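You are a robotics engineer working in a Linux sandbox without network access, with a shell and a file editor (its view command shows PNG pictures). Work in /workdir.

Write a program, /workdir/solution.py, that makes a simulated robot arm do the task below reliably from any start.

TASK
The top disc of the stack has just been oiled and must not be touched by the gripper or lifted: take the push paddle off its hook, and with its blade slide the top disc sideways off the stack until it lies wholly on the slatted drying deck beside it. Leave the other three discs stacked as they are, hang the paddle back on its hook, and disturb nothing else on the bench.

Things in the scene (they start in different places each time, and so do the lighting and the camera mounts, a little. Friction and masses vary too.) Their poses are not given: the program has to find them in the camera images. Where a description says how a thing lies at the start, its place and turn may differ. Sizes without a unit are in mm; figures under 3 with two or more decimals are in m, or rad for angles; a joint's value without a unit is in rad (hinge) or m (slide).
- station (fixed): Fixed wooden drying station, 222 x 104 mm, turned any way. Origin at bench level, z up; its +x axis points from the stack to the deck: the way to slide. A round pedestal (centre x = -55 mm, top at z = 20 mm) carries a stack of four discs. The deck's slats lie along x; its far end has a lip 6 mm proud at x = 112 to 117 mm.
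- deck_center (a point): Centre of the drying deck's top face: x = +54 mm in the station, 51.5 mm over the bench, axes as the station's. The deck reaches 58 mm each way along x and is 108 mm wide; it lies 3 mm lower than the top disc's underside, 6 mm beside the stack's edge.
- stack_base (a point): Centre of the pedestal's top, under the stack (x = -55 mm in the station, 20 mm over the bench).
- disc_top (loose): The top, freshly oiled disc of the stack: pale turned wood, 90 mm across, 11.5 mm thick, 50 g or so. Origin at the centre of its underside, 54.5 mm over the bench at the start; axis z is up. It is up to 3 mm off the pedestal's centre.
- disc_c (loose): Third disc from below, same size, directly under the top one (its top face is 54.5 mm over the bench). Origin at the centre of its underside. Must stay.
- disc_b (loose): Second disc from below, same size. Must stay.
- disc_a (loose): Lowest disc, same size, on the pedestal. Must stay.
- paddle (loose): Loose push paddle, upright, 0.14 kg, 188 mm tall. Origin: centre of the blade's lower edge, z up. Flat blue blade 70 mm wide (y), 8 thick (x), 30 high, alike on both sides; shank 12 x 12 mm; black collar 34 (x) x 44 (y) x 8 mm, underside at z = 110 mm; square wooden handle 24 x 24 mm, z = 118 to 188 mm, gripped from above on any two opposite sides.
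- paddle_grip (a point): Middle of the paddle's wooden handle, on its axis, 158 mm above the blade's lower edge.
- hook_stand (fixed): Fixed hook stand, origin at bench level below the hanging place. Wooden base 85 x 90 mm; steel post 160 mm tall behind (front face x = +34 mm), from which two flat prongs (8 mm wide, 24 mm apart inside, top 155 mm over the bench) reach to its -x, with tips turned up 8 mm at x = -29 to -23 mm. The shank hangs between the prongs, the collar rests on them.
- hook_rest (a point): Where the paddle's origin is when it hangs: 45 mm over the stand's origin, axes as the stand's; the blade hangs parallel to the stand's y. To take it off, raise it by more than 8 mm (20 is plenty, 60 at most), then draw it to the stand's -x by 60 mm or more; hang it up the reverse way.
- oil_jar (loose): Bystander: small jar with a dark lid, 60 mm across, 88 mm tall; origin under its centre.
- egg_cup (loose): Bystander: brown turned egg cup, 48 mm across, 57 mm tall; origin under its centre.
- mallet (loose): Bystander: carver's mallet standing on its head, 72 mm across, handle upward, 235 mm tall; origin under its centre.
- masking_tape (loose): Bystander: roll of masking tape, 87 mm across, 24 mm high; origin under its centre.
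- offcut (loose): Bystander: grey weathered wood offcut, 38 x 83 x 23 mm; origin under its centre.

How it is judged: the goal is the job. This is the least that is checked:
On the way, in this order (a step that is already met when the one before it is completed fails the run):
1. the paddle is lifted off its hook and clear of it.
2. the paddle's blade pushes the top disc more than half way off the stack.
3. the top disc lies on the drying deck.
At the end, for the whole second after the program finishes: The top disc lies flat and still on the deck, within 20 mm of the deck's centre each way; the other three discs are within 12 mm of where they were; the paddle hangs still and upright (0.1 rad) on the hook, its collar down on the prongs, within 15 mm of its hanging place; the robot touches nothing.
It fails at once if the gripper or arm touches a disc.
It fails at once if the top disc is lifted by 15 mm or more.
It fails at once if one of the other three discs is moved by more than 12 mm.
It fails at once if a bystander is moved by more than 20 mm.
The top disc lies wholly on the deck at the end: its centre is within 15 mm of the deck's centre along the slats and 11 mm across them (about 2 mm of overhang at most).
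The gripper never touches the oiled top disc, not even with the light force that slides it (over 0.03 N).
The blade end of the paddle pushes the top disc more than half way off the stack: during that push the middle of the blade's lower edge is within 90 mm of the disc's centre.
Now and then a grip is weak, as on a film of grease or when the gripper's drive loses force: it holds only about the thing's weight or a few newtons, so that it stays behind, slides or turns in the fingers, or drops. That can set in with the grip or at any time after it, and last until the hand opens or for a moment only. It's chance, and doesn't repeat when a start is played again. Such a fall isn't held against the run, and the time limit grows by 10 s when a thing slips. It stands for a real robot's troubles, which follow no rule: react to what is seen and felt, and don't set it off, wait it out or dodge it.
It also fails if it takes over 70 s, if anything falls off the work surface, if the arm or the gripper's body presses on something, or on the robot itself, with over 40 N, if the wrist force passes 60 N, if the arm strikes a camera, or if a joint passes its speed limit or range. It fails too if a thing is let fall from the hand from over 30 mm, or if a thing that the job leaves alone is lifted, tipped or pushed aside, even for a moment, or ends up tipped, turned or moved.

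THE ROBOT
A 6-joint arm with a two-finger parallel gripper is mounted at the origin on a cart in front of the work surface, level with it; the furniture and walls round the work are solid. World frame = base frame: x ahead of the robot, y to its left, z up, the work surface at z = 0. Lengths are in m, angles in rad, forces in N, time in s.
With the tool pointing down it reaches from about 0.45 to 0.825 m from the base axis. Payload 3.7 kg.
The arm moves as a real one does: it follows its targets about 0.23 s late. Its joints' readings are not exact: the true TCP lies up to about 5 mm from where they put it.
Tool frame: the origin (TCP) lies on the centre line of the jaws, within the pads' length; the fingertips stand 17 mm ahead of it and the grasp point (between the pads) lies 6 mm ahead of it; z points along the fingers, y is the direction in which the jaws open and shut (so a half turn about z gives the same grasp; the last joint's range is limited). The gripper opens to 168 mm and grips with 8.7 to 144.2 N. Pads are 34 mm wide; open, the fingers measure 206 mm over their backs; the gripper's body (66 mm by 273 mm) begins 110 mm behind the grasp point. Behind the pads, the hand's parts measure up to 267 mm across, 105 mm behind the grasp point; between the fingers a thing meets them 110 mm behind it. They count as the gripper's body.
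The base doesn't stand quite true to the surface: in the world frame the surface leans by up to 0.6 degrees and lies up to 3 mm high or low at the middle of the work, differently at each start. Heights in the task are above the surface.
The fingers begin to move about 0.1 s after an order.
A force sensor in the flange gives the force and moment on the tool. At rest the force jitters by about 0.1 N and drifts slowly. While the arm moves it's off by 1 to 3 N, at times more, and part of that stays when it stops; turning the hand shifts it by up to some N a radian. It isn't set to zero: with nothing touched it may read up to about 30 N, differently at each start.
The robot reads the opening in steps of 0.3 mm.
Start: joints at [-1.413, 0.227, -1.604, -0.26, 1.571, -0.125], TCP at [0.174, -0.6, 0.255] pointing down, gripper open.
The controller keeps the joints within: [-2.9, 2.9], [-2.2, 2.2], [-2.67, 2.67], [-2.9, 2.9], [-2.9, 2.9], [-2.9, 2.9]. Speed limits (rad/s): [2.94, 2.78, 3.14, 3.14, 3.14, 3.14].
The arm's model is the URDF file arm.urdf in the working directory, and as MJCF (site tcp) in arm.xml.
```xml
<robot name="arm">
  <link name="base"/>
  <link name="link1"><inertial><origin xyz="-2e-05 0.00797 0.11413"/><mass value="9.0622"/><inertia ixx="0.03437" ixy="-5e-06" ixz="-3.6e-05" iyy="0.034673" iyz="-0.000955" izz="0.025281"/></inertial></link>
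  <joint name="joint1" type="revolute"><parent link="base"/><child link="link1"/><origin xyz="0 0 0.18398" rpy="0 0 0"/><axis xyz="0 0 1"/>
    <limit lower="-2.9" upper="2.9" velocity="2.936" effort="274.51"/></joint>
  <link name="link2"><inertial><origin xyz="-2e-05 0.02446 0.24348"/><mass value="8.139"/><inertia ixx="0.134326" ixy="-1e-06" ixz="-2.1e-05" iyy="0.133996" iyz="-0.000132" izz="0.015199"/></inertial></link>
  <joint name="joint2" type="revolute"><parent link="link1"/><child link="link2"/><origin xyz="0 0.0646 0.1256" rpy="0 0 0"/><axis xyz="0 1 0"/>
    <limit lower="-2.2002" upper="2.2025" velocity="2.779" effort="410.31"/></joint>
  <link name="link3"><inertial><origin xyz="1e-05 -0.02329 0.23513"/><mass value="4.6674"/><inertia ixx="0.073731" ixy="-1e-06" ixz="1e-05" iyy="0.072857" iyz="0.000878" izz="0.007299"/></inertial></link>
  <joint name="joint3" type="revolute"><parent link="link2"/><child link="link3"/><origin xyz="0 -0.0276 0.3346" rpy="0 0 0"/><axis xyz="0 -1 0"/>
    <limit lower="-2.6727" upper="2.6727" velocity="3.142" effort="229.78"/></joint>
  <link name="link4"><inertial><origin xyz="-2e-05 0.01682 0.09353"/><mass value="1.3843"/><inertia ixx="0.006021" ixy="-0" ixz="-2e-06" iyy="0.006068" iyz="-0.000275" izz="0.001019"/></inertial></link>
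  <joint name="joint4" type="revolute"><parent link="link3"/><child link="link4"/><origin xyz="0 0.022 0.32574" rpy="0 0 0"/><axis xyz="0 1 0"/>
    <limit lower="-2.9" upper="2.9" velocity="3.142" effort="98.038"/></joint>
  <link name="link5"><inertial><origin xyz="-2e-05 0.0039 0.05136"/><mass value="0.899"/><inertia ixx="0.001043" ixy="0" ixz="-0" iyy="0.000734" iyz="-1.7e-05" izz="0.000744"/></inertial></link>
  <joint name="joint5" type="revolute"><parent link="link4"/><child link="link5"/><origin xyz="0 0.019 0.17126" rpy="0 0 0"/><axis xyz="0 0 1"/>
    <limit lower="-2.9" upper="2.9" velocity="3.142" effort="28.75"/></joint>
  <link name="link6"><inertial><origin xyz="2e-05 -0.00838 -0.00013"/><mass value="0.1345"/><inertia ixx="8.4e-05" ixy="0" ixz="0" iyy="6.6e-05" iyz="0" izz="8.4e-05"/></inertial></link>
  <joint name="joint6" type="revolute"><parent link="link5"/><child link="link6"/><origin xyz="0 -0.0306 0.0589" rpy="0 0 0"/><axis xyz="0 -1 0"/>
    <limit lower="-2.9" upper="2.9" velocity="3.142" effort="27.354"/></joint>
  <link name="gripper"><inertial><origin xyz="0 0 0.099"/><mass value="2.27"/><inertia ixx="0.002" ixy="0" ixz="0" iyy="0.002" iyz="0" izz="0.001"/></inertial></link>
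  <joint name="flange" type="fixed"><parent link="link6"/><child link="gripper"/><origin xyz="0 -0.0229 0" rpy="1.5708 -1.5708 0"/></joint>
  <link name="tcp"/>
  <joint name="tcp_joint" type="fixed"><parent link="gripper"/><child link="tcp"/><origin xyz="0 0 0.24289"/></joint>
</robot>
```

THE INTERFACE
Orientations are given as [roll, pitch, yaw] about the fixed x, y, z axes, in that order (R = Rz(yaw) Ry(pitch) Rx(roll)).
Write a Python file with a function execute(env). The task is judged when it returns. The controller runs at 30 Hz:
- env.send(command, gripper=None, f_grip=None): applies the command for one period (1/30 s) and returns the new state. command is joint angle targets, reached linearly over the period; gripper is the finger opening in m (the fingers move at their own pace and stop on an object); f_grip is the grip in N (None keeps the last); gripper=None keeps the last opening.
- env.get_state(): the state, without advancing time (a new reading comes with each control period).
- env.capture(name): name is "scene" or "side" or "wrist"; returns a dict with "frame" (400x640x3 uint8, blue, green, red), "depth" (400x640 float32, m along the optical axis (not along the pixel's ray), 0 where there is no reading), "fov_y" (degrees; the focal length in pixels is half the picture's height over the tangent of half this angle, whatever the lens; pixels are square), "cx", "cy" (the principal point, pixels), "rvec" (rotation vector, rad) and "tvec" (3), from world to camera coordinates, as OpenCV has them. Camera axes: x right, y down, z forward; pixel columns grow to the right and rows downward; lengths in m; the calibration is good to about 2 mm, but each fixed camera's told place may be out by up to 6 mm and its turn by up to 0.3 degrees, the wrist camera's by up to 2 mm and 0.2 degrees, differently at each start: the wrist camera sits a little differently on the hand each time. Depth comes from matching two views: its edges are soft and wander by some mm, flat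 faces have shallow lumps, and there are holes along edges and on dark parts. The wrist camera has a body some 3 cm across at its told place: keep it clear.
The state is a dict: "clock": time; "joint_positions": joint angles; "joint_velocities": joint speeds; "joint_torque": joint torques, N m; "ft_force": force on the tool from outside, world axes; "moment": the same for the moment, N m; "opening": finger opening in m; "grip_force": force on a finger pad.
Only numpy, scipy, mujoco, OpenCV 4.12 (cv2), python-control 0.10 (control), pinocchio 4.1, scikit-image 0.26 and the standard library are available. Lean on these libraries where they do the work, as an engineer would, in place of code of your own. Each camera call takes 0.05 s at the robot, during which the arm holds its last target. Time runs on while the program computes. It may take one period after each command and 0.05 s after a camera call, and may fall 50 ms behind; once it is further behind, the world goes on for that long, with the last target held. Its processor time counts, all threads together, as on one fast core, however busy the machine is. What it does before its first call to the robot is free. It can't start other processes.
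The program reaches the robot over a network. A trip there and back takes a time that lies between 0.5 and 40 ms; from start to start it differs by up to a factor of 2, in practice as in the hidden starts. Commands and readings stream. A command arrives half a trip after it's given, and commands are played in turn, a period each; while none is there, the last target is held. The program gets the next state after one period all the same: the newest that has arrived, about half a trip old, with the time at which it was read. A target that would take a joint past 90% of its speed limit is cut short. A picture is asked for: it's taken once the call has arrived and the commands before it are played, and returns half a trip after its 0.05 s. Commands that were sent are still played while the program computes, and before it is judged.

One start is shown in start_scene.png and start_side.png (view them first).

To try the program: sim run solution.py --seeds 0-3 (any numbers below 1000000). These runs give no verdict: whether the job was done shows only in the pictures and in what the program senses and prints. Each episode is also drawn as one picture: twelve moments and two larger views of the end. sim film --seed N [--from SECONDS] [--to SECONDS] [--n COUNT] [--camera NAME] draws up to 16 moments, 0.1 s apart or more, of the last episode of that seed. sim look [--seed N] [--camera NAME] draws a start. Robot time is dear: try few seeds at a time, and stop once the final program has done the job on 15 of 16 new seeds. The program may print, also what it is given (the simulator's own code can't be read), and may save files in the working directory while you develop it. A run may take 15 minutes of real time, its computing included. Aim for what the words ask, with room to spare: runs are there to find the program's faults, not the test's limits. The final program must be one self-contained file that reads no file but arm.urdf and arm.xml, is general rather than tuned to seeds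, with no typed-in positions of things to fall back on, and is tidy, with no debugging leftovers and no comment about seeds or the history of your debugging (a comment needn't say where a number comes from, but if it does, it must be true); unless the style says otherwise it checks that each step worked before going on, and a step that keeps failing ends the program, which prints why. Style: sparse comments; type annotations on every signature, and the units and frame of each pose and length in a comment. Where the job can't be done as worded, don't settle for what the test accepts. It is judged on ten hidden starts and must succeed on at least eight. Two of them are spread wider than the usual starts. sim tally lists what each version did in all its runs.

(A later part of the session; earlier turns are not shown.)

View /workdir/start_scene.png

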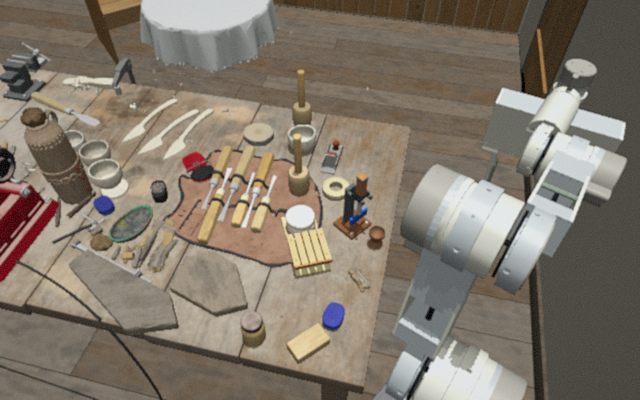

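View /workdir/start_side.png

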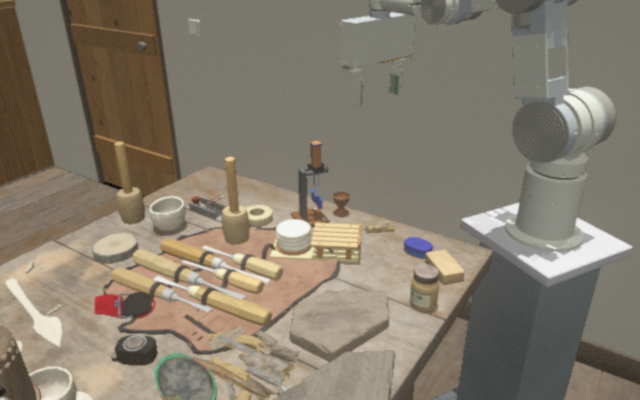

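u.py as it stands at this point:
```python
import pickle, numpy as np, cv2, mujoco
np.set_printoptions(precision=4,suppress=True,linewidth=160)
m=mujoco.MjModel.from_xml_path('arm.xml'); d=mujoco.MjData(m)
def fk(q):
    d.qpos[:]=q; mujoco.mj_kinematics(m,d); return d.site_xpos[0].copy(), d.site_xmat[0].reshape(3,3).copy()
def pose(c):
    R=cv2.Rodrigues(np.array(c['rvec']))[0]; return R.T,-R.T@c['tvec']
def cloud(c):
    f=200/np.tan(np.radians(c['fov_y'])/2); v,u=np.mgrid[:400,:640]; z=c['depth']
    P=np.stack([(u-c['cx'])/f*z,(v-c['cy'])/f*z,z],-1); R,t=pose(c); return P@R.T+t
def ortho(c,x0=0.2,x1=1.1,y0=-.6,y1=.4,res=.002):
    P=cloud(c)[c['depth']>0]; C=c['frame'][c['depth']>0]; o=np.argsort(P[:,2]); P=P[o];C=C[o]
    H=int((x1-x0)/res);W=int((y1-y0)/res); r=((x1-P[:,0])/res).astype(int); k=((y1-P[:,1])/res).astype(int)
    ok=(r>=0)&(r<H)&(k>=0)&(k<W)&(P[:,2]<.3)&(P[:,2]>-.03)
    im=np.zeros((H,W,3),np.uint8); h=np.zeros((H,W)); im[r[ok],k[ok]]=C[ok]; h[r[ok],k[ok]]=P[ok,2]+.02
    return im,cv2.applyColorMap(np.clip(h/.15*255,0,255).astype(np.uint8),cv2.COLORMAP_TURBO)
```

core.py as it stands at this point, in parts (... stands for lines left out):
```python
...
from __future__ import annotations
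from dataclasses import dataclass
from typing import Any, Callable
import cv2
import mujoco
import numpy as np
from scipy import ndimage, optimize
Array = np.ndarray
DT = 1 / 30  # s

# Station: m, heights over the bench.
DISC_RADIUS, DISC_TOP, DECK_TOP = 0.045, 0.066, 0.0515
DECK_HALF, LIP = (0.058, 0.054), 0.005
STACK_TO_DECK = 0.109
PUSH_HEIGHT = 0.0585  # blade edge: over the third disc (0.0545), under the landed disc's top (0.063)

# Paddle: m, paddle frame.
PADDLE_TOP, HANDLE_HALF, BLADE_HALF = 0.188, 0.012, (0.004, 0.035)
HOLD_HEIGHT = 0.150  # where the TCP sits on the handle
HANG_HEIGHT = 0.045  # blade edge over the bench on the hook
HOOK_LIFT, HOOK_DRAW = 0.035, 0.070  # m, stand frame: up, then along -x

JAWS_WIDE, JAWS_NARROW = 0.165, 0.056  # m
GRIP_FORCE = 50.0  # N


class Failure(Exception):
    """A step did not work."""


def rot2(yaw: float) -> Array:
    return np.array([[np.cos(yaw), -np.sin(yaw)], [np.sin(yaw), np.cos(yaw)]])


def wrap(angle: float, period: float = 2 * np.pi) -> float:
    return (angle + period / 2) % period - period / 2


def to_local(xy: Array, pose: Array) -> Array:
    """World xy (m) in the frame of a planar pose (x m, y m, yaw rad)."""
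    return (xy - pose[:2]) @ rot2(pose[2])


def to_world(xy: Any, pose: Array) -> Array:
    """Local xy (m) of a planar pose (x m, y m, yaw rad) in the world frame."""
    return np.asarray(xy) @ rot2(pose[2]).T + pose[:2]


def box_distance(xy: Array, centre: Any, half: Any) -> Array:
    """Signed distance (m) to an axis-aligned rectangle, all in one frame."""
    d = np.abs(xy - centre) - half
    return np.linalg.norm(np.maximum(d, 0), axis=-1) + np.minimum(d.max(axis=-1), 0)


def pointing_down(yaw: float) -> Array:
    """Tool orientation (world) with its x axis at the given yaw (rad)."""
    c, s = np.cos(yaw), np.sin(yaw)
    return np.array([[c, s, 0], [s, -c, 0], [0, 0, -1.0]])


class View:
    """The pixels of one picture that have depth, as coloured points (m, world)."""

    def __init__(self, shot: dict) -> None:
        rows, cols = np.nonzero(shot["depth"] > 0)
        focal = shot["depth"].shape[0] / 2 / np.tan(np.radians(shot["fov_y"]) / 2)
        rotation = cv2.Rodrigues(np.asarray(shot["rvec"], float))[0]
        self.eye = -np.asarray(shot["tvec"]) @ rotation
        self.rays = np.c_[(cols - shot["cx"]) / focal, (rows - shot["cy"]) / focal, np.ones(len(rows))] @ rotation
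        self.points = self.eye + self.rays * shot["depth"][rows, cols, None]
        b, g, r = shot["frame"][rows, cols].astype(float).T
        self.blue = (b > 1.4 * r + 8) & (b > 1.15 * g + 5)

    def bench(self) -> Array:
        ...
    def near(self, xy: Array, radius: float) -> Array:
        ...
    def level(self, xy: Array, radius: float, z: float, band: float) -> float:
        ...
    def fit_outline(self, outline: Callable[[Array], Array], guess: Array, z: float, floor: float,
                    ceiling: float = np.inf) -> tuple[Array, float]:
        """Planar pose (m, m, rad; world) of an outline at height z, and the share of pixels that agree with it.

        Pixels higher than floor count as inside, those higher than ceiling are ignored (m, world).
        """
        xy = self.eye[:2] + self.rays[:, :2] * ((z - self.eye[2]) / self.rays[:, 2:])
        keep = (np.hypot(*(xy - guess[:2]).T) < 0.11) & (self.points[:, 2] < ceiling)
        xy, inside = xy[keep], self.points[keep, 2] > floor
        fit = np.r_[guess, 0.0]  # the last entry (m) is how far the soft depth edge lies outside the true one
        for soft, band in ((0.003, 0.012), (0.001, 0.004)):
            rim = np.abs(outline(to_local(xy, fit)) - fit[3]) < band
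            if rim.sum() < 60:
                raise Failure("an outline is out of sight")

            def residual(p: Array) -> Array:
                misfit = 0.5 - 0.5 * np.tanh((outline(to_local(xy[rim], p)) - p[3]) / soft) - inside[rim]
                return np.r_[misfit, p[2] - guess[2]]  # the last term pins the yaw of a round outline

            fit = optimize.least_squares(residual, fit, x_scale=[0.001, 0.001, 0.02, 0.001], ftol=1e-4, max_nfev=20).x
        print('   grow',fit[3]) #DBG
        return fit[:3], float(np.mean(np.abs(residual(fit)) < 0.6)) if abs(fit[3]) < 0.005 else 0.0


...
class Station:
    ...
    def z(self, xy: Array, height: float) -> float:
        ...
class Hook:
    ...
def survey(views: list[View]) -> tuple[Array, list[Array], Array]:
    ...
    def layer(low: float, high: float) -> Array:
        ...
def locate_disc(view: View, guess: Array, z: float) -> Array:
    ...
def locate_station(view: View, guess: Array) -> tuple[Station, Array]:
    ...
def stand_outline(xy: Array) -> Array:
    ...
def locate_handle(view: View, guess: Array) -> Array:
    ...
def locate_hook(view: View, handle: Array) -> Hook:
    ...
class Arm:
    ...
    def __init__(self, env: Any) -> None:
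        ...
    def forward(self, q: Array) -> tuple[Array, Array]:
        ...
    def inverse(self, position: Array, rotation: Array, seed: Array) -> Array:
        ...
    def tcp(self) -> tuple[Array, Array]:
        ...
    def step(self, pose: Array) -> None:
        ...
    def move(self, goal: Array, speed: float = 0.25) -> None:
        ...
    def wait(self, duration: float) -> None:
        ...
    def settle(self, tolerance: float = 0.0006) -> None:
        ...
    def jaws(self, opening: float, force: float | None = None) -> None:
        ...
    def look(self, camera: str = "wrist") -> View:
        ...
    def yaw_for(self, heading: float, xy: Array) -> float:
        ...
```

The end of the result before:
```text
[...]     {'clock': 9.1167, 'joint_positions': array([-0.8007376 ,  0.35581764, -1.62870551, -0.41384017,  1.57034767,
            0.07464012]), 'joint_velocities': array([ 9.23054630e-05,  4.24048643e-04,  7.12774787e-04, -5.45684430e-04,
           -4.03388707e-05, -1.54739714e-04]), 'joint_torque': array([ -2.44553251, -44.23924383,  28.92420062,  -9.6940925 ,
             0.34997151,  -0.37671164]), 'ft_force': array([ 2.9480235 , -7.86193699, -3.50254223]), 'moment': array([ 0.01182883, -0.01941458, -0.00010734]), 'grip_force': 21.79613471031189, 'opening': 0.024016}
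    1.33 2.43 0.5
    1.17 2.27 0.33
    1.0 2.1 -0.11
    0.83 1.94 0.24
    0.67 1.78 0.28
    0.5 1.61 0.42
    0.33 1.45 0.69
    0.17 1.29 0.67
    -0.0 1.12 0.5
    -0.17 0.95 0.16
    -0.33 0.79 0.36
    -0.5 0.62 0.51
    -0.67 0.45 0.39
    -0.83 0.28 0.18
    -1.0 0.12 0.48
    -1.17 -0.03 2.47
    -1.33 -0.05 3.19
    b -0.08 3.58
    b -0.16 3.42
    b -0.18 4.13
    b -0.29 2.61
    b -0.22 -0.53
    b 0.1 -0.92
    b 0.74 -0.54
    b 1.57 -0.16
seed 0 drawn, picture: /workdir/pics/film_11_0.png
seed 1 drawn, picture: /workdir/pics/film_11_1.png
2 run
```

```bash
cd /workdir; cat > t3.py <<'E'
from u import *
rows=[]
for f in (0,1):
  L,C=pickle.load(open(f'd/e{f}.pkl','rb'))
  print([(round(s['clock'],1),round(s['grip_force'],1),round(s['opening']*1e3,1)) for q,s in L[::4] if s['clock']>7.6])
  r=[];r2=[]
  for c in C[5:11]:
    p,R=fk(c['s']['joint_positions']);P=(cloud(c)-p)@R;ok=(c['depth']>0)&(abs(P[...,1])<.006)
    r.append(cv2.resize(c['frame'][130:310,270:400],None,fx=2,fy=2))
    im=np.zeros((500,260,3),np.uint8)
    for q,col in zip(P[ok],c['frame'][ok]): cv2.circle(im,(int(130+q[0]*2200),int(120+q[2]*2200)),1,np.clip(col.astype(int)*2+30,0,255).tolist(),-1)
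    r2.append(im)
  rows+=[np.hstack(r),np.hstack(r2)]
cv2.imwrite('m.png',np.vstack(rows))
E
python t3.py
```

View /workdir/m.png

```text
[(7.7, 0.0, 55.9), (7.8, 0.0, 55.9), (8.0, 0.0, 55.0), (8.1, 0.0, 37.9), (8.3, 50.0, 23.7), (8.4, 50.0, 23.7), (8.5, 50.0, 23.7), (8.7, 50.0, 23.7), (8.8, 50.0, 23.7), (9.0, 50.0, 23.7), (9.1, 50.0, 23.7), (9.3, 50.0, 23.7), (9.4, 50.0, 23.7), (9.5, 50.0, 23.7), (9.7, 50.0, 23.7), (9.8, 50.0, 23.7), (9.9, 50.0, 23.7), (10.1, 50.0, 23.7), (10.3, 50.0, 23.7), (10.4, 50.0, 23.7), (10.5, 50.0, 23.7), (10.7, 50.0, 23.7), (10.8, 50.0, 23.7), (10.9, 50.0, 23.7), (11.1, 50.0, 23.7), (11.2, 50.0, 23.7), (11.3, 50.0, 23.7), (11.5, 50.0, 23.7), (11.6, 50.0, 23.7), (11.8, 50.0, 23.7), (11.9, 50.0, 23.7), (12.1, 50.0, 23.7), (12.2, 50.0, 23.7), (12.3, 50.0, 23.7), (12.4, 50.0, 23.7), (12.6, 50.0, 23.7), (12.7, 50.0, 23.7), (12.8, 50.0, 23.7), (13.0, 50.0, 23.7), (13.1, 50.0, 23.7), (13.2, 50.0, 23.7), (13.4, 50.0, 23.7), (13.5, 50.0, 23.7), (13.7, 50.0, 23.7), (13.8, 50.0, 23.7), (13.9, 50.0, 23.7), (14.1, 50.0, 23.7), (14.2, 50.0, 23.7), (14.3, 50.0, 23.7), (14.4, 50.0, 23.7), (14.6, 50.0, 23.7), (14.7, 50.0, 23.7), (14.8, 50.0, 23.7), (15.0, 50.0, 23.7), (15.2, 50.0, 23.7), (15.3, 50.0, 23.7), (15.4, 50.0, 23.7), (15.6, 50.0, 23.7), (15.7, 50.0, 23.7), (15.8, 50.0, 23.7), (16.0, 50.0, 23.7), (16.1, 50.0, 23.7), (16.2, 50.0, 23.7), (16.4, 50.0, 23.7), (16.5, 50.0, 23.7), (16.6, 50.0, 23.7), (16.8, 50.0, 23.7), (16.9, 50.0, 23.7)]
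[(7.7, 0.0, 55.9), (7.8, 0.0, 55.9), (8.0, 0.0, 55.9), (8.2, 0.0, 55.9), (8.3, 0.0, 47.4), (8.4, 0.8, 27.5), (8.6, 49.8, 23.7), (8.7, 24.0, 24.0), (8.8, 21.8, 24.0), (8.9, 21.8, 24.0), (9.1, 21.8, 24.0), (9.3, 21.8, 24.0), (9.4, 21.8, 24.0), (9.6, 21.8, 24.0), (9.7, 21.8, 24.0), (9.8, 21.8, 24.0), (9.9, 21.8, 24.0), (10.1, 21.8, 24.0), (10.2, 21.8, 24.0), (10.3, 21.8, 24.0), (10.6, 21.8, 24.0), (10.7, 21.8, 24.0), (10.8, 21.8, 24.0), (10.9, 21.8, 24.0), (11.1, 21.8, 24.0), (11.2, 21.8, 24.0), (11.3, 21.8, 24.0), (11.5, 21.8, 24.0), (11.6, 21.8, 24.0), (11.8, 21.8, 24.0), (11.9, 21.8, 24.0), (12.1, 21.8, 24.0), (12.2, 21.8, 24.0), (12.3, 21.8, 24.0), (12.5, 21.8, 24.0), (12.6, 21.8, 24.0), (12.7, 21.8, 24.0), (12.9, 21.8, 24.0), (13.0, 21.8, 24.0), (13.1, 21.8, 24.0), (13.3, 21.8, 24.0), (13.4, 21.8, 24.0), (13.5, 21.8, 24.0), (13.7, 21.8, 24.0), (13.8, 21.8, 24.0), (13.9, 21.8, 24.0), (14.1, 21.8, 24.0), (14.2, 21.8, 24.0), (14.3, 21.8, 24.0), (14.5, 21.8, 24.0), (14.6, 21.8, 24.0), (14.7, 21.8, 24.0), (14.9, 21.8, 24.0), (15.0, 21.8, 24.0), (15.1, 21.8, 24.0), (15.3, 21.8, 24.0), (15.4, 21.8, 24.0), (15.5, 21.8, 24.0), (15.7, 21.8, 24.0), (15.9, 21.8, 24.0), (16.0, 21.8, 24.0), (16.1, 21.8, 24.0), (16.3, 21.8, 24.0), (16.4, 21.8, 24.0), (16.5, 21.8, 24.0), (16.7, 21.8, 24.0), (16.8, 21.8, 24.0), (16.9, 21.8, 24.0), (17.1, 21.8, 24.0), (17.2, 21.8, 24.0), (17.3, 21.8, 24.0), (17.5, 21.8, 24.0), (17.6, 21.8, 24.0), (17.7, 21.8, 24.0)]
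```

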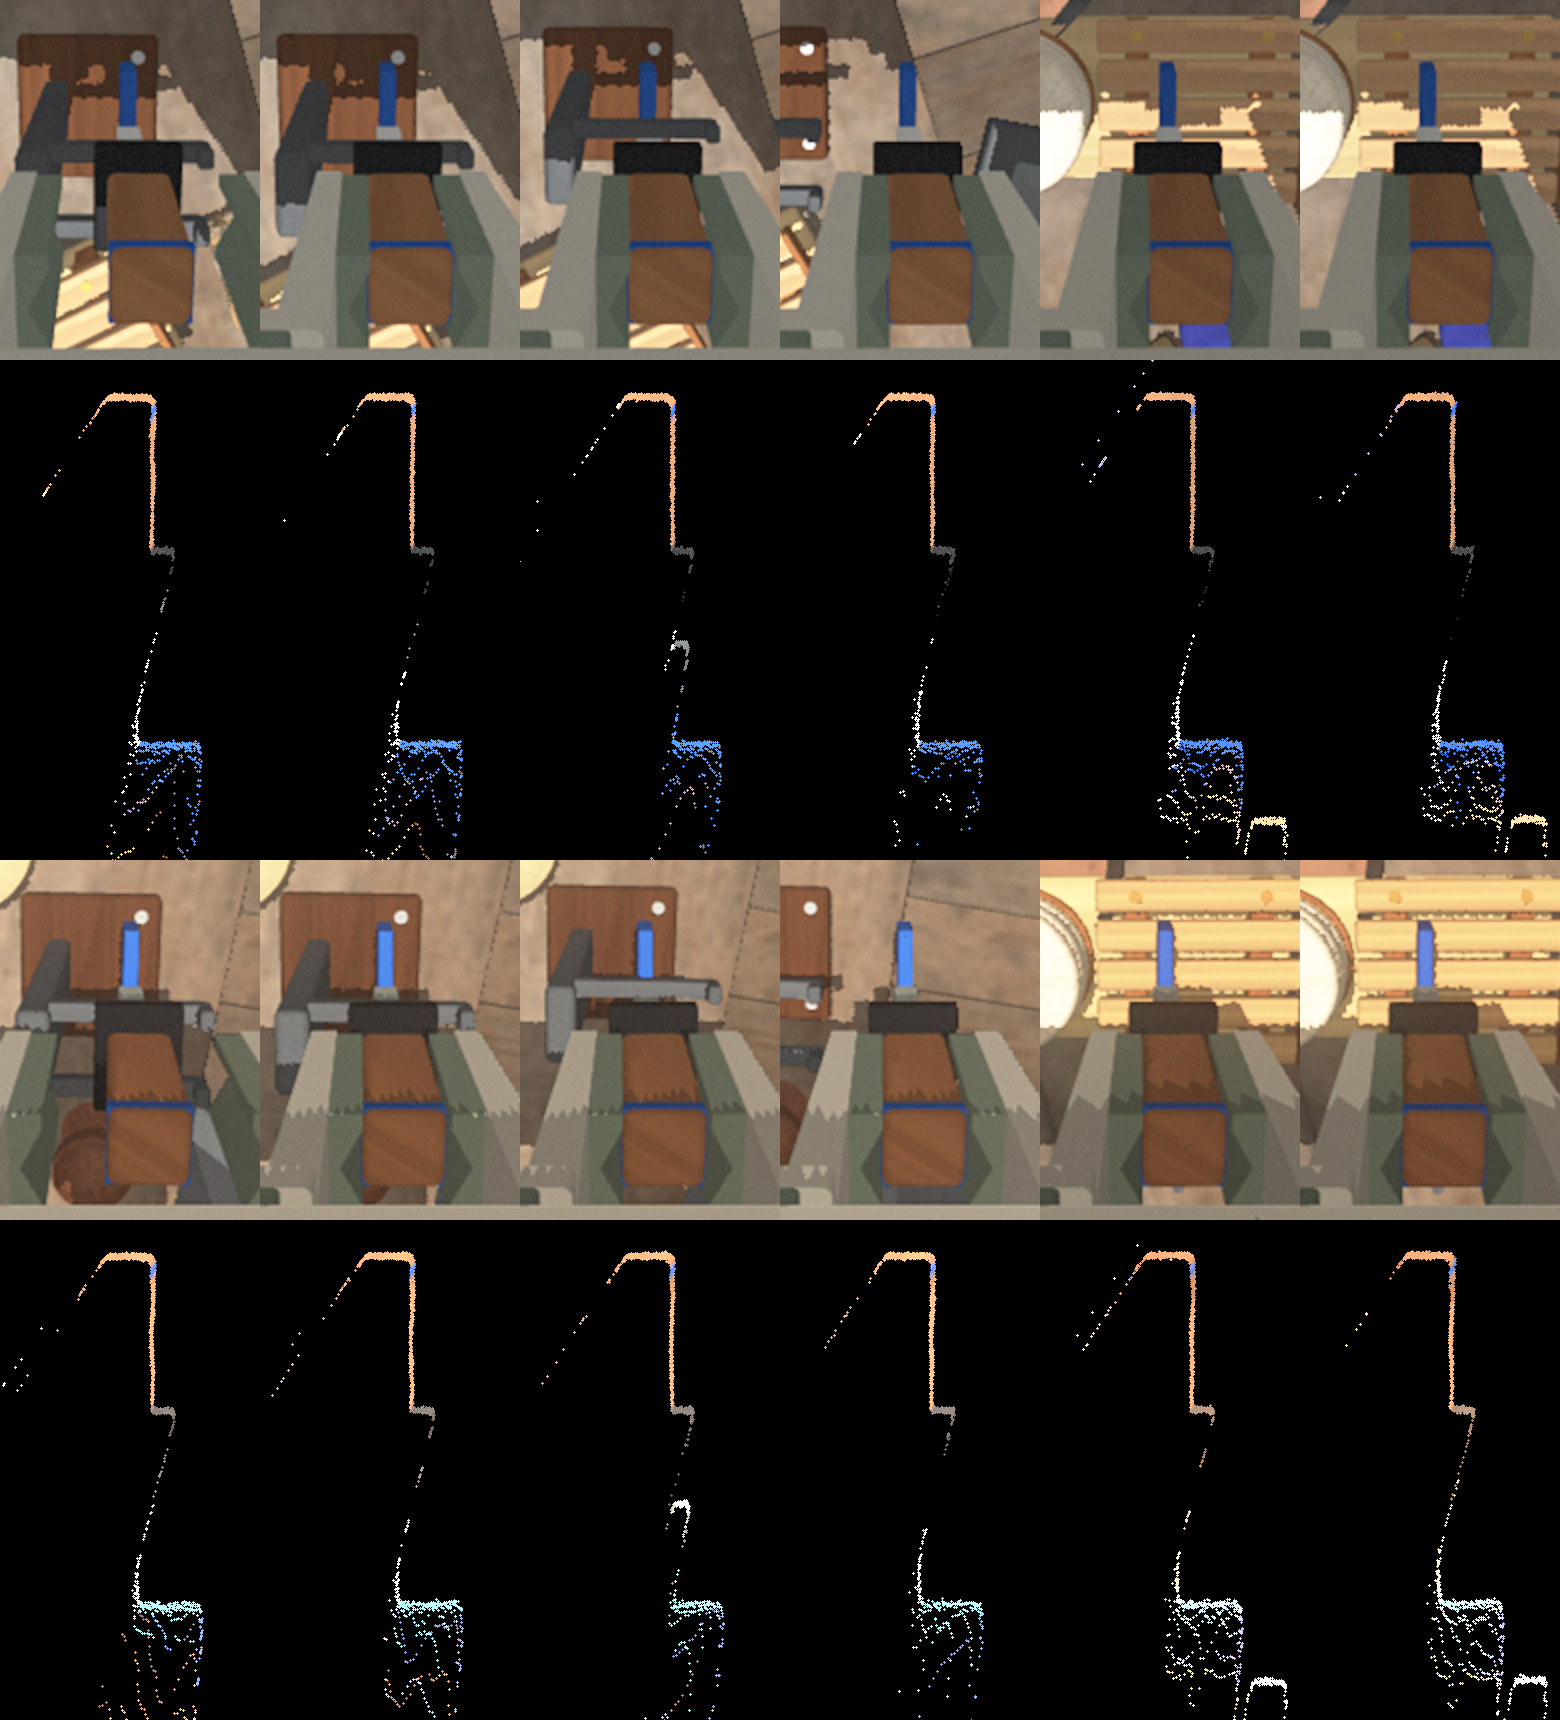

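```bash
cd /workdir; python - <<'E'
s=open('core.py').read()
s=s.replace("PUSH_HEIGHT = 0.0585","PUSH_HEIGHT = 0.058").replace("HOLD_HEIGHT = 0.150","HOLD_HEIGHT = 0.146")
s=s.replace("GRIP_FORCE = 50.0  # N","""GRIP_FORCE, SQUEEZE_FORCE = 50.0, 130.0  # N
LOOK_HEIGHT = 0.29  # TCP of the empty hand, clear of the mallet, m, world
MARGIN = 0.02  # m, kept from obstacles while carrying""")
s=s.replace('''    """A step did not work."""
''','''    """A step did not work."""


class Blocked(Failure):
    """A move met an unexpected force."""


class Slipped(Failure):
    """The grip went weak or the paddle moved in the fingers."""


class Dropped(Failure):
    """The paddle is no longer in the fingers."""
''')
a=s.index("def pointing_down");b=s.index("class View")
s=s[:a]+'''def tool_rotation(yaw: float, pitch: float) -> Array:
    """World orientation of the tool pointing down with its x axis at yaw, then pitched about its jaw axis (rad)."""
    c, s = np.cos(yaw), np.sin(yaw)
    return np.array([[c, s, 0], [s, -c, 0], [0, 0, -1.0]]) @ cv2.Rodrigues(np.array([0, pitch, 0.0]))[0]


'''+s[b:]
s=s.replace('''    def __init__(self, shot: dict) -> None:
        rows, cols = np.nonzero(shot["depth"] > 0)
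''','''    def __init__(self, shot: dict, half_width: int = 400) -> None:
        """Uses the columns within half_width (pixels) of the middle."""
        rows, cols = np.nonzero((shot["depth"] > 0) & (np.abs(np.arange(shot["depth"].shape[1]) - shot["cx"]) < half_width))
''').replace('''        rotation = cv2.Rodrigues(np.asarray(shot["rvec"], float))[0]
''','''        self.rotation = rotation = cv2.Rodrigues(np.asarray(shot["rvec"], float))[0]
''')
s=s[:s.index("class Arm")]
s+='''def paddle_profile(xz: Array, hold: Array) -> Array:
    """Signed distance (m) of tool-frame (x, z) points to the handle and collar.

    A hold is (x m, z m, tilt rad): the middle of the handle's top in the tool frame, and its turn about the jaw axis.
    """
    d, c, s = xz - hold[..., None, :2], np.cos(hold[..., 2:]), np.sin(hold[..., 2:])
    local = np.stack([d[..., 0] * c - d[..., 1] * s, d[..., 0] * s + d[..., 1] * c], axis=-1)
    return np.minimum(box_distance(local, (0, 0.035), (HANDLE_HALF, 0.035)), box_distance(local, (0, 0.074), (0.022, 0.004)))


def blade_in_tool(hold: Array) -> Array:
    """Middle of the blade's lower edge (m, tool frame)."""
    return np.array([hold[0] + PADDLE_TOP * np.sin(hold[2]), 0, hold[1] + PADDLE_TOP * np.cos(hold[2])])


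def measure_hold(points: Array, last: Array) -> Array | None:
    """The hold that fits the points (m, tool frame) between the jaws, or None if no handle is there."""
    xz = points[(np.abs(points[:, 1]) < 0.006) & (np.abs(points[:, 0]) < 0.05) & (np.abs(points[:, 2]) < 0.08)][:, ::2]
    if len(xz) < 150:
        return None
    xz = xz[::max(1, len(xz) // 250)]

    def refine(start: Array) -> tuple[Array, float]:
        hold = optimize.least_squares(lambda h: paddle_profile(xz, h), start, loss="cauchy", f_scale=0.0007,
                                      x_scale=[0.001, 0.001, 0.02], ftol=1e-4, max_nfev=15).x
        return hold, float(np.mean(np.abs(paddle_profile(xz, hold)) < 0.0012))

    hold, agreement = refine(last)
    if agreement < 0.8:
        grid = np.mgrid[-0.03:0.031:0.006, -0.066:0.016:0.006, -0.6:0.61:0.15].reshape(3, -1).T
        cost = np.minimum(np.abs(paddle_profile(xz[::4], grid)), 0.005).sum(axis=1)
        hold, agreement = max([(hold, agreement), refine(grid[cost.argmin()])], key=lambda fit: fit[1])
    measure_hold.a = agreement #DBG
    return hold if agreement > 0.5 else None


class Arm:
    """Straight moves. A pose is the TCP's (x m, y m, z m, yaw rad, pitch rad) in the world, yaw unwrapped."""

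    def __init__(self, env: Any) -> None:
        self.env = env
        self.model = mujoco.MjModel.from_xml_path("arm.xml")
        self.data = mujoco.MjData(self.model)
        self.state = env.get_state()
        self.q = np.array(self.state["joint_positions"], float)
        self.pose = np.r_[self.forward(self.q)[0], self.q[0] - self.q[5], 0]

    def forward(self, q: Array) -> tuple[Array, Array]:
        """TCP position (m) and orientation, world."""
        self.data.qpos[:] = q
        mujoco.mj_kinematics(self.model, self.data)
        site = self.data.site("tcp")
        return site.xpos.copy(), site.xmat.reshape(3, 3).copy()

    def inverse(self, pose: Array, seed: Array) -> Array:
        """Joint angles (rad) near seed."""
        q, jacobian, rotation = seed.copy(), np.zeros((6, 6)), tool_rotation(*pose[3:])
        for _ in range(40):
            p, r = self.forward(q)
            error = np.r_[pose[:3] - p, cv2.Rodrigues(rotation @ r.T)[0].ravel()]
            if np.abs(error).max() < 2e-5:
                if np.all(np.abs(q) < self.model.jnt_range[:, 1] - 0.03):
                    return q
                break
            mujoco.mj_comPos(self.model, self.data)
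            mujoco.mj_jacSite(self.model, self.data, jacobian[:3], jacobian[3:], self.data.site("tcp").id)
            step = jacobian.T @ np.linalg.solve(jacobian @ jacobian.T + 1e-5 * np.eye(6), error)
            q += step * min(1.0, 0.3 / np.abs(step).max())
        raise Failure(f"{pose.round(3)} is out of reach")

    def tcp(self) -> tuple[Array, Array]:
        """Measured TCP position (m) and orientation, world."""
        return self.forward(self.state["joint_positions"])

    def step(self, pose: Array) -> None:
        self.q = self.inverse(pose, self.q)
        self.pose = np.array(pose)
        self.state = self.env.send(self.q)

    def move(self, goal: Array, speed: float = 0.3, max_force: float = 25.0, tolerance: float = 0.0006,
             watch: Callable[[], None] = lambda: None) -> None:
        """Minimum-jerk line at a mean speed (m/s) or less, until the TCP is within tolerance (m) of the goal.

        Backs off and raises Blocked if the force changes by max_force (N). Calls watch once a period.
        """
        start, change = self.pose.copy(), goal - self.pose
        distance, force = np.linalg.norm(change[:3]), np.array(self.state["ft_force"])
        duration = max(0.2, distance / speed, np.sqrt(distance / speed), np.abs(change[3:]).max() / 0.9)
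        trail = [start]
        for t in np.arange(1, (duration + 1.5) / DT) * DT / duration:
            u = min(t, 1.0)
            self.step(start + change * u ** 3 * (10 - 15 * u + 6 * u * u))
            trail.append(self.pose)
            if np.linalg.norm(self.state["ft_force"] - force) > max_force:
                for pose in trail[::-3][:8]:
                    self.step(pose)
                self.wait(0.3)
                raise Blocked("the hand met an obstacle")
            watch()
            turn_left = np.abs(self.q - self.state["joint_positions"]).max()
            if t >= 1 and np.linalg.norm(self.tcp()[0] - goal[:3]) < tolerance and turn_left < 8 * tolerance:
                return

    def touch_down(self, travel: float) -> bool:
        """Creep down by travel (m) at most, and stop where something bears the load."""
        force, floor = self.state["ft_force"][2], self.pose[2] - travel
        while self.pose[2] > floor:
            self.step(self.pose - [0, 0, 0.008 * DT, 0, 0])
            if self.state["ft_force"][2] - force > 2.5:
                self.step(np.r_[self.pose[:2], self.tcp()[0][2], self.pose[3:]])
                return True
        return False

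    def wait(self, duration: float) -> None:
        for _ in range(round(duration / DT)):
            self.step(self.pose)

    def jaws(self, opening: float, force: float) -> None:
        """Order an opening (m) and a grip (N)."""
        self.state = self.env.send(self.q, gripper=opening, f_grip=force)

    def open(self, opening: float) -> None:
        """Open to opening (m) and wait for the fingers."""
        self.jaws(opening, GRIP_FORCE)
        for _ in range(45):
            if abs(self.state["opening"] - opening) < 0.002:
                return
            self.step(self.pose)
        raise Failure("the fingers do not open")

    def close(self) -> None:
        """Close on the handle."""
        self.jaws(0.0, GRIP_FORCE)
        self.wait(0.7)
        if abs(self.state["opening"] - 2 * HANDLE_HALF) > 0.004:
            raise Failure("the fingers did not close on the handle")

    def look(self, camera: str = "wrist") -> View:
        return View(self.env.capture(camera))

    def yaw_for(self, heading: float, xy: Array) -> float:
        """The tool yaw (rad) nearest the present one that puts the jaws along heading at xy (m, world)."""
        neutral = np.arctan2(xy[1], xy[0]) - 0.14  # the last joint is near zero at this yaw
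        options = neutral + wrap(heading + np.pi / 2 - neutral, np.pi) + np.pi * np.arange(-1, 2)
        return float(min(options[np.abs(options - neutral) < 2.4], key=lambda yaw: abs(yaw - self.pose[3])))


class Job:
    """The task, step by step. Blade places are the middle of its lower edge (m, world)."""

    station: Station
    hook: Hook
    disc: Array  # centre of the top disc, m, world xy
    handle: Array  # top of the hanging paddle's handle, m, world xyz
    obstacles: Array  # points, m, world
    hold: Array  # see paddle_profile

    def __init__(self, env: Any) -> None:
        self.arm = Arm(env)
        position, rotation = self.arm.tcp()
        view = self.arm.look()
        self.camera_offset = (view.eye - position) @ rotation  # m, tool frame
        self.camera_rotation = view.rotation @ rotation  # tool to camera
        self.holding = False
        self.weak = False
        self.last_check = 0.0  # s

    def say(self, text: str) -> None:
        print(f"{self.arm.state['clock']:5.1f} s  {text}")

    def look_from(self, xy: Array, yaw: float, share: float = 1.0) -> View:
        """Look down on xy (m, world) from the camera (share 1), the TCP (share 0) or in between."""
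        offset = (tool_rotation(yaw, 0) @ self.camera_offset)[:2]
        self.arm.move(np.r_[xy - share * offset, LOOK_HEIGHT, yaw, 0], 0.35, tolerance=0.001)
        return self.arm.look()

    def find_things(self) -> None:
        arm = self.arm
        deck, places, points = survey([arm.look("scene"), arm.look("side")])
        arm.move(np.r_[arm.pose[:2], LOOK_HEIGHT, arm.pose[3:]], tolerance=0.05)
        middle = to_world([-0.05, 0], deck)
        self.station, self.disc = first_success("finding the station", [
            lambda share=share: locate_station(self.look_from(middle, arm.yaw_for(deck[2], middle), share), deck)
            for share in (0.6, 1.0, 0.3)])

        def inspect(place: Array, share: float) -> tuple[Array, Hook]:
            view = self.look_from(place, arm.yaw_for(np.arctan2(place[1], place[0]), place), share)
            handle = locate_handle(view, place)
            return handle, locate_hook(view, handle)

        seen, self.hook = first_success("finding the paddle", [
            lambda place=place, share=share: inspect(place, share) for place in places[:3] for share in (1.0, 0.7)])
        arm.jaws(JAWS_NARROW, GRIP_FORCE)
        self.handle = locate_handle(self.look_from(seen[:2], arm.yaw_for(self.hook.pose[2], seen), 0), seen[:2])
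        self.hook.pose[:2] += (self.handle - seen)[:2]

        # The survey shows the paddle on the stand, so the stand's own top replaces those points.
        stand = np.mgrid[-0.029:0.049:0.007, -0.02:0.021:0.01].reshape(2, -1).T
        others = points[box_distance(to_local(points[:, :2], self.hook.pose), (0.01, 0), (0.06, 0.05)) > 0]
        others = others[(others[:, 2] > 0.035) & ((others[:, 2] < 0.1) | (np.hypot(*(others[:, :2] - seen[:2]).T) > 0.085))]
        self.obstacles = np.vstack([others, np.c_[to_world(stand, self.hook.pose), np.full(len(stand), self.hook.rest_z + 0.118)]])
        self.say("found the station and the paddle")

    def see_hold(self) -> Array:
        view = View(self.arm.env.capture("wrist"), half_width=60)
        points = (view.points - view.eye) @ view.rotation.T @ self.camera_rotation + self.camera_offset
        self.last_check = self.arm.state["clock"]
        hold = measure_hold(points, self.hold)
        self.arm.env.note(('hold', hold, getattr(measure_hold,'a',0))) #DBG
        if hold is None:
            raise Dropped("the paddle is not seen in the fingers")
        return hold

    def squeeze(self, reason: str) -> None:
        if not self.weak:
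            self.weak = True
            self.arm.jaws(0.0, SQUEEZE_FORCE)
            self.say(reason)

    def check_grip(self, period: float = 0.0) -> None:
        """Feel the grip, and look at it if the last look is over period (s) old. Raises Slipped if the paddle moved."""
        state = self.arm.state
        if state["opening"] < HANDLE_HALF:
            raise Dropped("the fingers closed on nothing")
        if state["grip_force"] < 0.8 * GRIP_FORCE:
            self.squeeze(f"the grip fell to {state['grip_force']:.1f} N")
        if state["clock"] - self.last_check >= period:
            hold = self.see_hold()
            shift = blade_in_tool(hold) - blade_in_tool(self.hold)
            if abs(shift[2]) > 0.0015 or abs(shift[0]) > 0.004:
                self.hold = hold
                self.squeeze("the paddle moved in the fingers")
                raise Slipped(f"the paddle slipped by {1000 * np.linalg.norm(shift):.0f} mm")

    def blade(self) -> Array:
        return self.arm.pose[:3] + tool_rotation(*self.arm.pose[3:]) @ blade_in_tool(self.hold)

    def carry(self, blade: Array, yaw: float, speed: float, max_force: float = 12.0, tolerance: float = 0.002,
              period: float = 0.35) -> None:
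        """Bring the paddle upright to a blade place, looking at the grip every period (s)."""
        position = blade - tool_rotation(yaw, -self.hold[2]) @ blade_in_tool(self.hold)
        self.arm.move(np.r_[position, yaw, -self.hold[2]], speed, max_force, tolerance, lambda: self.check_grip(period))

    def clear_height(self, xy: Array, yaw: float) -> float:
        """Lowest blade height (m, world) at which paddle and fingers pass everything on the way to xy (m, world)."""
        height = self.station.deck_z + DISC_TOP - DECK_TOP
        for pose in np.linspace(np.r_[self.blade()[:2], self.arm.pose[3]], np.r_[xy, yaw], 25):
            across, along = np.abs(to_local(self.obstacles[:, :2], pose)).T
            paddle = (across < BLADE_HALF + MARGIN) & (along < HANDLE_HALF + MARGIN)
            fingers = (across < 0.02 + MARGIN) & (along < 0.035 + MARGIN)
            height = max(self.obstacles[paddle, 2].max(initial=height), self.obstacles[fingers, 2].max(initial=0) - 0.125)
        return height + MARGIN

    def travel(self, xy: Array, yaw: float, lowest: float = 0.0) -> None:
        """Carry the paddle over the obstacles to above xy (m, world), at height lowest (m, world) or more."""
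        height = max(self.clear_height(xy, yaw), lowest, self.blade()[2])
        print('   travel height',height) #DBG
        if height > self.blade()[2] + 0.002:
            self.carry(np.r_[self.blade()[:2], height], self.arm.pose[3], 0.12, tolerance=0.008)
        self.carry(np.r_[xy, height], yaw, 0.22, max_force=25.0)

    def take_paddle(self) -> None:
        """Grip the handle from above, lift the paddle and draw it off the hook."""
        arm, hook = self.arm, self.hook
        yaw = arm.yaw_for(hook.pose[2], self.handle)
        arm.move(np.r_[self.handle[:2], self.handle[2] - PADDLE_TOP + HOLD_HEIGHT, yaw, 0], 0.14, max_force=12.0)
        self.hold, self.weak = np.array([0, HOLD_HEIGHT - PADDLE_TOP, 0]), False
        self.holding = True
        arm.close()
        self.hold = self.see_hold()
        self.require_firm_grip()
        lifted = hook.rest_z + HOOK_LIFT
        self.carry(np.r_[self.blade()[:2], lifted], yaw, 0.06, period=0.2)
        self.require_firm_grip()
        self.carry(np.r_[to_world([-HOOK_DRAW, 0], hook.pose), lifted], yaw, 0.09)
        self.say("the paddle is off its hook")

    def require_firm_grip(self) -> None:
        self.check_grip()
        if self.weak:
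            raise Slipped("the grip is weak")

    def disc_on_deck(self) -> bool:
        """Whether the disc is wholly on the deck, with 3 mm to spare."""
        return bool(np.all(np.abs(to_local(self.disc, self.station.deck)) < np.subtract(DECK_HALF, DISC_RADIUS + 0.003)))

    def see_disc(self, view: View) -> None:
        """Find the top disc anywhere between the stack and the deck's far end."""
        local = to_local(view.points[:, :2], self.station.deck)
        height = view.points[:, 2] - self.station.deck_z - self.station.slope * local[:, 0] + DECK_TOP
        on_top = (np.abs(height - 0.065) < 0.005) & (box_distance(local, (-0.05, 0), (0.105, 0.06)) < 0) & ~view.blue
        if on_top.sum() < 500:
            raise Failure("the top disc is not seen")
        centre = np.median(view.points[on_top], axis=0)
        self.disc = locate_disc(view, centre[:2], centre[2])[:2]

    def push_disc(self) -> None:
        """Push the disc from where it lies to the deck's centre, then back away and look at it."""
        station = self.station
        way = station.deck[:2] - self.disc
        heading, way = np.arctan2(way[1], way[0]), way / np.linalg.norm(way)
        yaw = self.arm.yaw_for(heading, self.disc)

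        def behind(centre: Array, gap: float, rise: float = 0.0) -> Array:
            """Blade place a gap (m) behind a disc at centre (m, world xy), and rise (m) over the pushing height."""
            xy = centre - way * (DISC_RADIUS + BLADE_HALF_THICKNESS + gap)
            return np.r_[xy, station.z(xy, PUSH_HEIGHT + rise)]

        self.require_firm_grip()
        self.travel(behind(self.disc, 0.011)[:2], yaw)
        self.require_firm_grip()
        self.carry(behind(self.disc, 0.011), yaw, 0.1, tolerance=0.0005)
        self.require_firm_grip()
        try:
            self.carry(behind(station.deck[:2], 0.0), yaw, 0.04, tolerance=0.0005, period=0.2)
        finally:
            self.disc_moved = True
            self.arm.move(self.arm.pose + np.r_[-0.008 * way, 0.002, 0, 0], 0.05, tolerance=0.005)
        self.carry(self.blade() + [0, 0, 0.03], yaw, 0.1)
        self.see_disc(self.arm.look())
        self.disc_moved = False
        self.say(f"the disc lies at {(1000 * to_local(self.disc, station.deck)).round(1)} mm from the deck's centre")

    def approach_hook(self) -> None:
        """Bring the paddle, from wherever it is, to just above its place on the hook."""
        hook = self.hook
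        yaw = self.arm.yaw_for(hook.pose[2], hook.pose)
        place, front = to_world([0.001, 0], hook.pose), to_world([-HOOK_DRAW, 0], hook.pose)
        lifted = hook.rest_z + HOOK_LIFT
        x, y = to_local(self.blade()[:2], hook.pose)
        if not (-HOOK_DRAW - 0.005 < x < 0.02 and abs(y) < 0.02 and abs(yaw - self.arm.pose[3]) < 0.1):
            self.travel(front, yaw, lifted)
            x = -HOOK_DRAW
        if x < -0.005:
            if abs(self.blade()[2] - lifted) > 0.008 or abs(self.arm.pose[4] + self.hold[2]) > 0.01:
                self.carry(np.r_[to_world([x, 0], hook.pose), lifted], yaw, 0.12)
            self.check_grip()
            self.carry(np.r_[place, lifted], yaw, 0.08, tolerance=0.001)
        self.carry(np.r_[place, min(self.blade()[2], hook.rest_z + 0.002)], yaw, 0.07, tolerance=0.0005)

    def hang_paddle(self) -> None:
        """Set the paddle down on the hook, let go, rise and look at it."""
        arm = self.arm
        for _ in range(12):
            try:
                self.approach_hook()
                break
            except (Slipped, Blocked) as trouble:
                self.say(str(trouble))
                self.hold = self.see_hold()
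        else:
            raise Failure("the paddle cannot be brought back to its hook")
        touched = arm.touch_down(max(self.blade()[2] - self.hook.rest_z, 0) + 0.003)
        print('   touched',touched,self.blade()[2]-self.hook.rest_z) #DBG
        self.let_go()

    def let_go(self) -> None:
        arm = self.arm
        arm.open(JAWS_NARROW)
        self.holding = False
        arm.move(np.r_[arm.pose[:2], LOOK_HEIGHT - 0.01, arm.pose[3], 0], 0.2, tolerance=0.001)
        self.handle = locate_handle(arm.look(), self.hook.pose[:2])
        self.say(f"the paddle hangs {(1000 * self.hanging_error()).round(1)} mm from its place")

    def hanging_error(self) -> Array:
        """Where the handle's top is from its proper place (m, stand frame)."""
        return np.r_[to_local(self.handle[:2], self.hook.pose), self.handle[2] - PADDLE_TOP - self.hook.rest_z]

    def run(self) -> None:
        self.find_things()
        self.disc_moved = False
        for _ in range(6):
            try:
                self.take_paddle()
                for _ in range(3):
                    if not self.disc_on_deck():
                        self.push_disc()
            except (Slipped, Blocked) as trouble:
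                self.say(f"{trouble}: back to the hook for a new grip")
            self.hang_paddle()
            if self.disc_moved:
                middle = to_world([-0.05, 0], self.station.deck)
                yaw = self.arm.pose[3]
                self.arm.jaws(JAWS_WIDE, GRIP_FORCE)
                self.see_disc(self.look_from(middle, self.arm.yaw_for(self.station.deck[2], middle)))
                self.disc_moved = False
                self.arm.jaws(JAWS_NARROW, GRIP_FORCE)
                self.look_from(self.handle[:2], yaw, 0)
            if self.disc_on_deck() and np.all(np.abs(self.hanging_error()) < (0.009, 0.007, 0.003)):
                self.say("done")
                return
        raise Failure("too many attempts")


def first_success(what: str, attempts: list[Callable[[], Any]]) -> Any:
    reason = "nothing like it is in sight"
    for attempt in attempts:
        try:
            return attempt()
        except Failure as failure:
            reason = str(failure)
    raise Failure(f"{what} failed: {reason}")


def execute(env: Any) -> None:
    job = Job(env)
    try:
        job.run()
    except Failure as failure:
        job.say(f"giving up: {failure}")
'''
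s=s.replace("PADDLE_TOP, HANDLE_HALF, BLADE_HALF = 0.188, 0.012, (0.004, 0.035)","PADDLE_TOP, HANDLE_HALF = 0.188, 0.012\nBLADE_HALF, BLADE_HALF_THICKNESS = 0.035, 0.004")
s=s.replace("        print('   grow',fit[3]) #DBG\n","")
open('core.py','w').write(s)
E
cat > logw.py <<'E'

import pickle,glob
class Log:
    def __init__(s,env): s.e=env;s.L=[];s.C=[];s.N=[]
    def send(s,q,**k): r=s.e.send(q,**k);s.L.append((q.copy(),r));return r
    def get_state(s): return s.e.get_state()
    def note(s,x): s.N.append((s.e.get_state()['clock'],x))
    def capture(s,n): c=s.e.capture(n);c['n']=n;c['s']=s.e.get_state();s.C.append(c);return c
_ex=execute
def execute(env):
    np.set_printoptions(precision=4,suppress=True)
    env=Log(env)
    try: _ex(env)
    finally:
        import os;n=f'd/r{os.getpid()}_{int(abs(env.C[1]["tvec"][0])*1e5)}.pkl';print(n)
        pickle.dump((env.L,env.C,env.N),open(n,'wb'))
E
cat > t4.py <<'E'
from core import *
import pickle,time
np.set_printoptions(precision=2,suppress=True,linewidth=160)
class E:
    def __init__(s,c): s.c=c
    def get_state(s): return s.c['s']
    def capture(s,n): return s.c
    def note(s,x): pass
for f in (0,1):
  L,C=pickle.load(open(f'd/e{f}.pkl','rb'));e=E(C[6]);j=Job(e);j.hold=np.array([0,-.038,0])
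  for c in C[6:]:
    for st in ([0,-.038,0],[0.01,-.0,0.3]):
      j.hold=np.array(st);e.c=c;t=time.time();h=j.see_hold();print(h*1e3,blade_in_tool(h)*1e3,measure_hold.a,time.time()-t)
E
python t4.py
```

```text
[ -1.56 -37.82  -6.01] [ -2.69   0.   150.17] 0.9428571428571428 0.011541366577148438
[ -1.56 -37.82  -6.01] [ -2.69   0.   150.17] 0.9428571428571428 0.03457355499267578
[ -1.69 -37.76  -0.29] [ -1.75   0.   150.24] 0.8863636363636364 0.01141667366027832
[ -1.69 -37.76  -0.28] [ -1.75   0.   150.24] 0.8863636363636364 0.030970335006713867
[ -1.67 -37.71  -1.51] [ -1.96   0.   150.28] 0.9518900343642611 0.007252216339111328
[ -1.67 -37.71  -1.51] [ -1.96   0.   150.28] 0.9518900343642611 0.025908231735229492
[ -1.59 -37.84  -5.14] [ -2.56   0.   150.16] 0.9450171821305842 0.0073010921478271484
[ -1.59 -37.84  -5.14] [ -2.56   0.   150.16] 0.9450171821305842 0.026525020599365234
[ -1.64 -37.87  -3.4 ] [ -2.28   0.   150.13] 0.9480968858131488 0.007431507110595703
[ -1.64 -37.87  -3.39] [ -2.28   0.   150.13] 0.9480968858131488 0.025833845138549805
[ -1.63 -38.22 -11.67] [ -3.82   0.   149.77] 0.9302325581395349 0.0067746639251708984
[ -1.63 -38.22 -11.67] [ -3.82   0.   149.77] 0.9302325581395349 0.023633241653442383
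[ -1.72 -38.39  -7.62] [ -3.16   0.   149.61] 0.8671586715867159 0.00714874267578125
[ -1.72 -38.39  -7.62] [ -3.16   0.   149.61] 0.8671586715867159 0.024989604949951172
[ -1.82 -38.29  -6.72] [ -3.09   0.   149.71] 0.9604743083003953 0.006951093673706055
[ -1.82 -38.29  -6.71] [ -3.09   0.   149.71] 0.9604743083003953 0.02397441864013672
[ -1.58 -38.25  -8.43] [ -3.17   0.   149.74] 0.921875 0.007249593734741211
[ -1.58 -38.25  -8.42] [ -3.17   0.   149.74] 0.921875 0.024353504180908203
[ -1.78 -38.43  -7.93] [ -3.27   0.   149.57] 0.94140625 0.006409645080566406
[ -1.78 -38.43  -7.93] [ -3.27   0.   149.57] 0.94140625 0.023689746856689453
```

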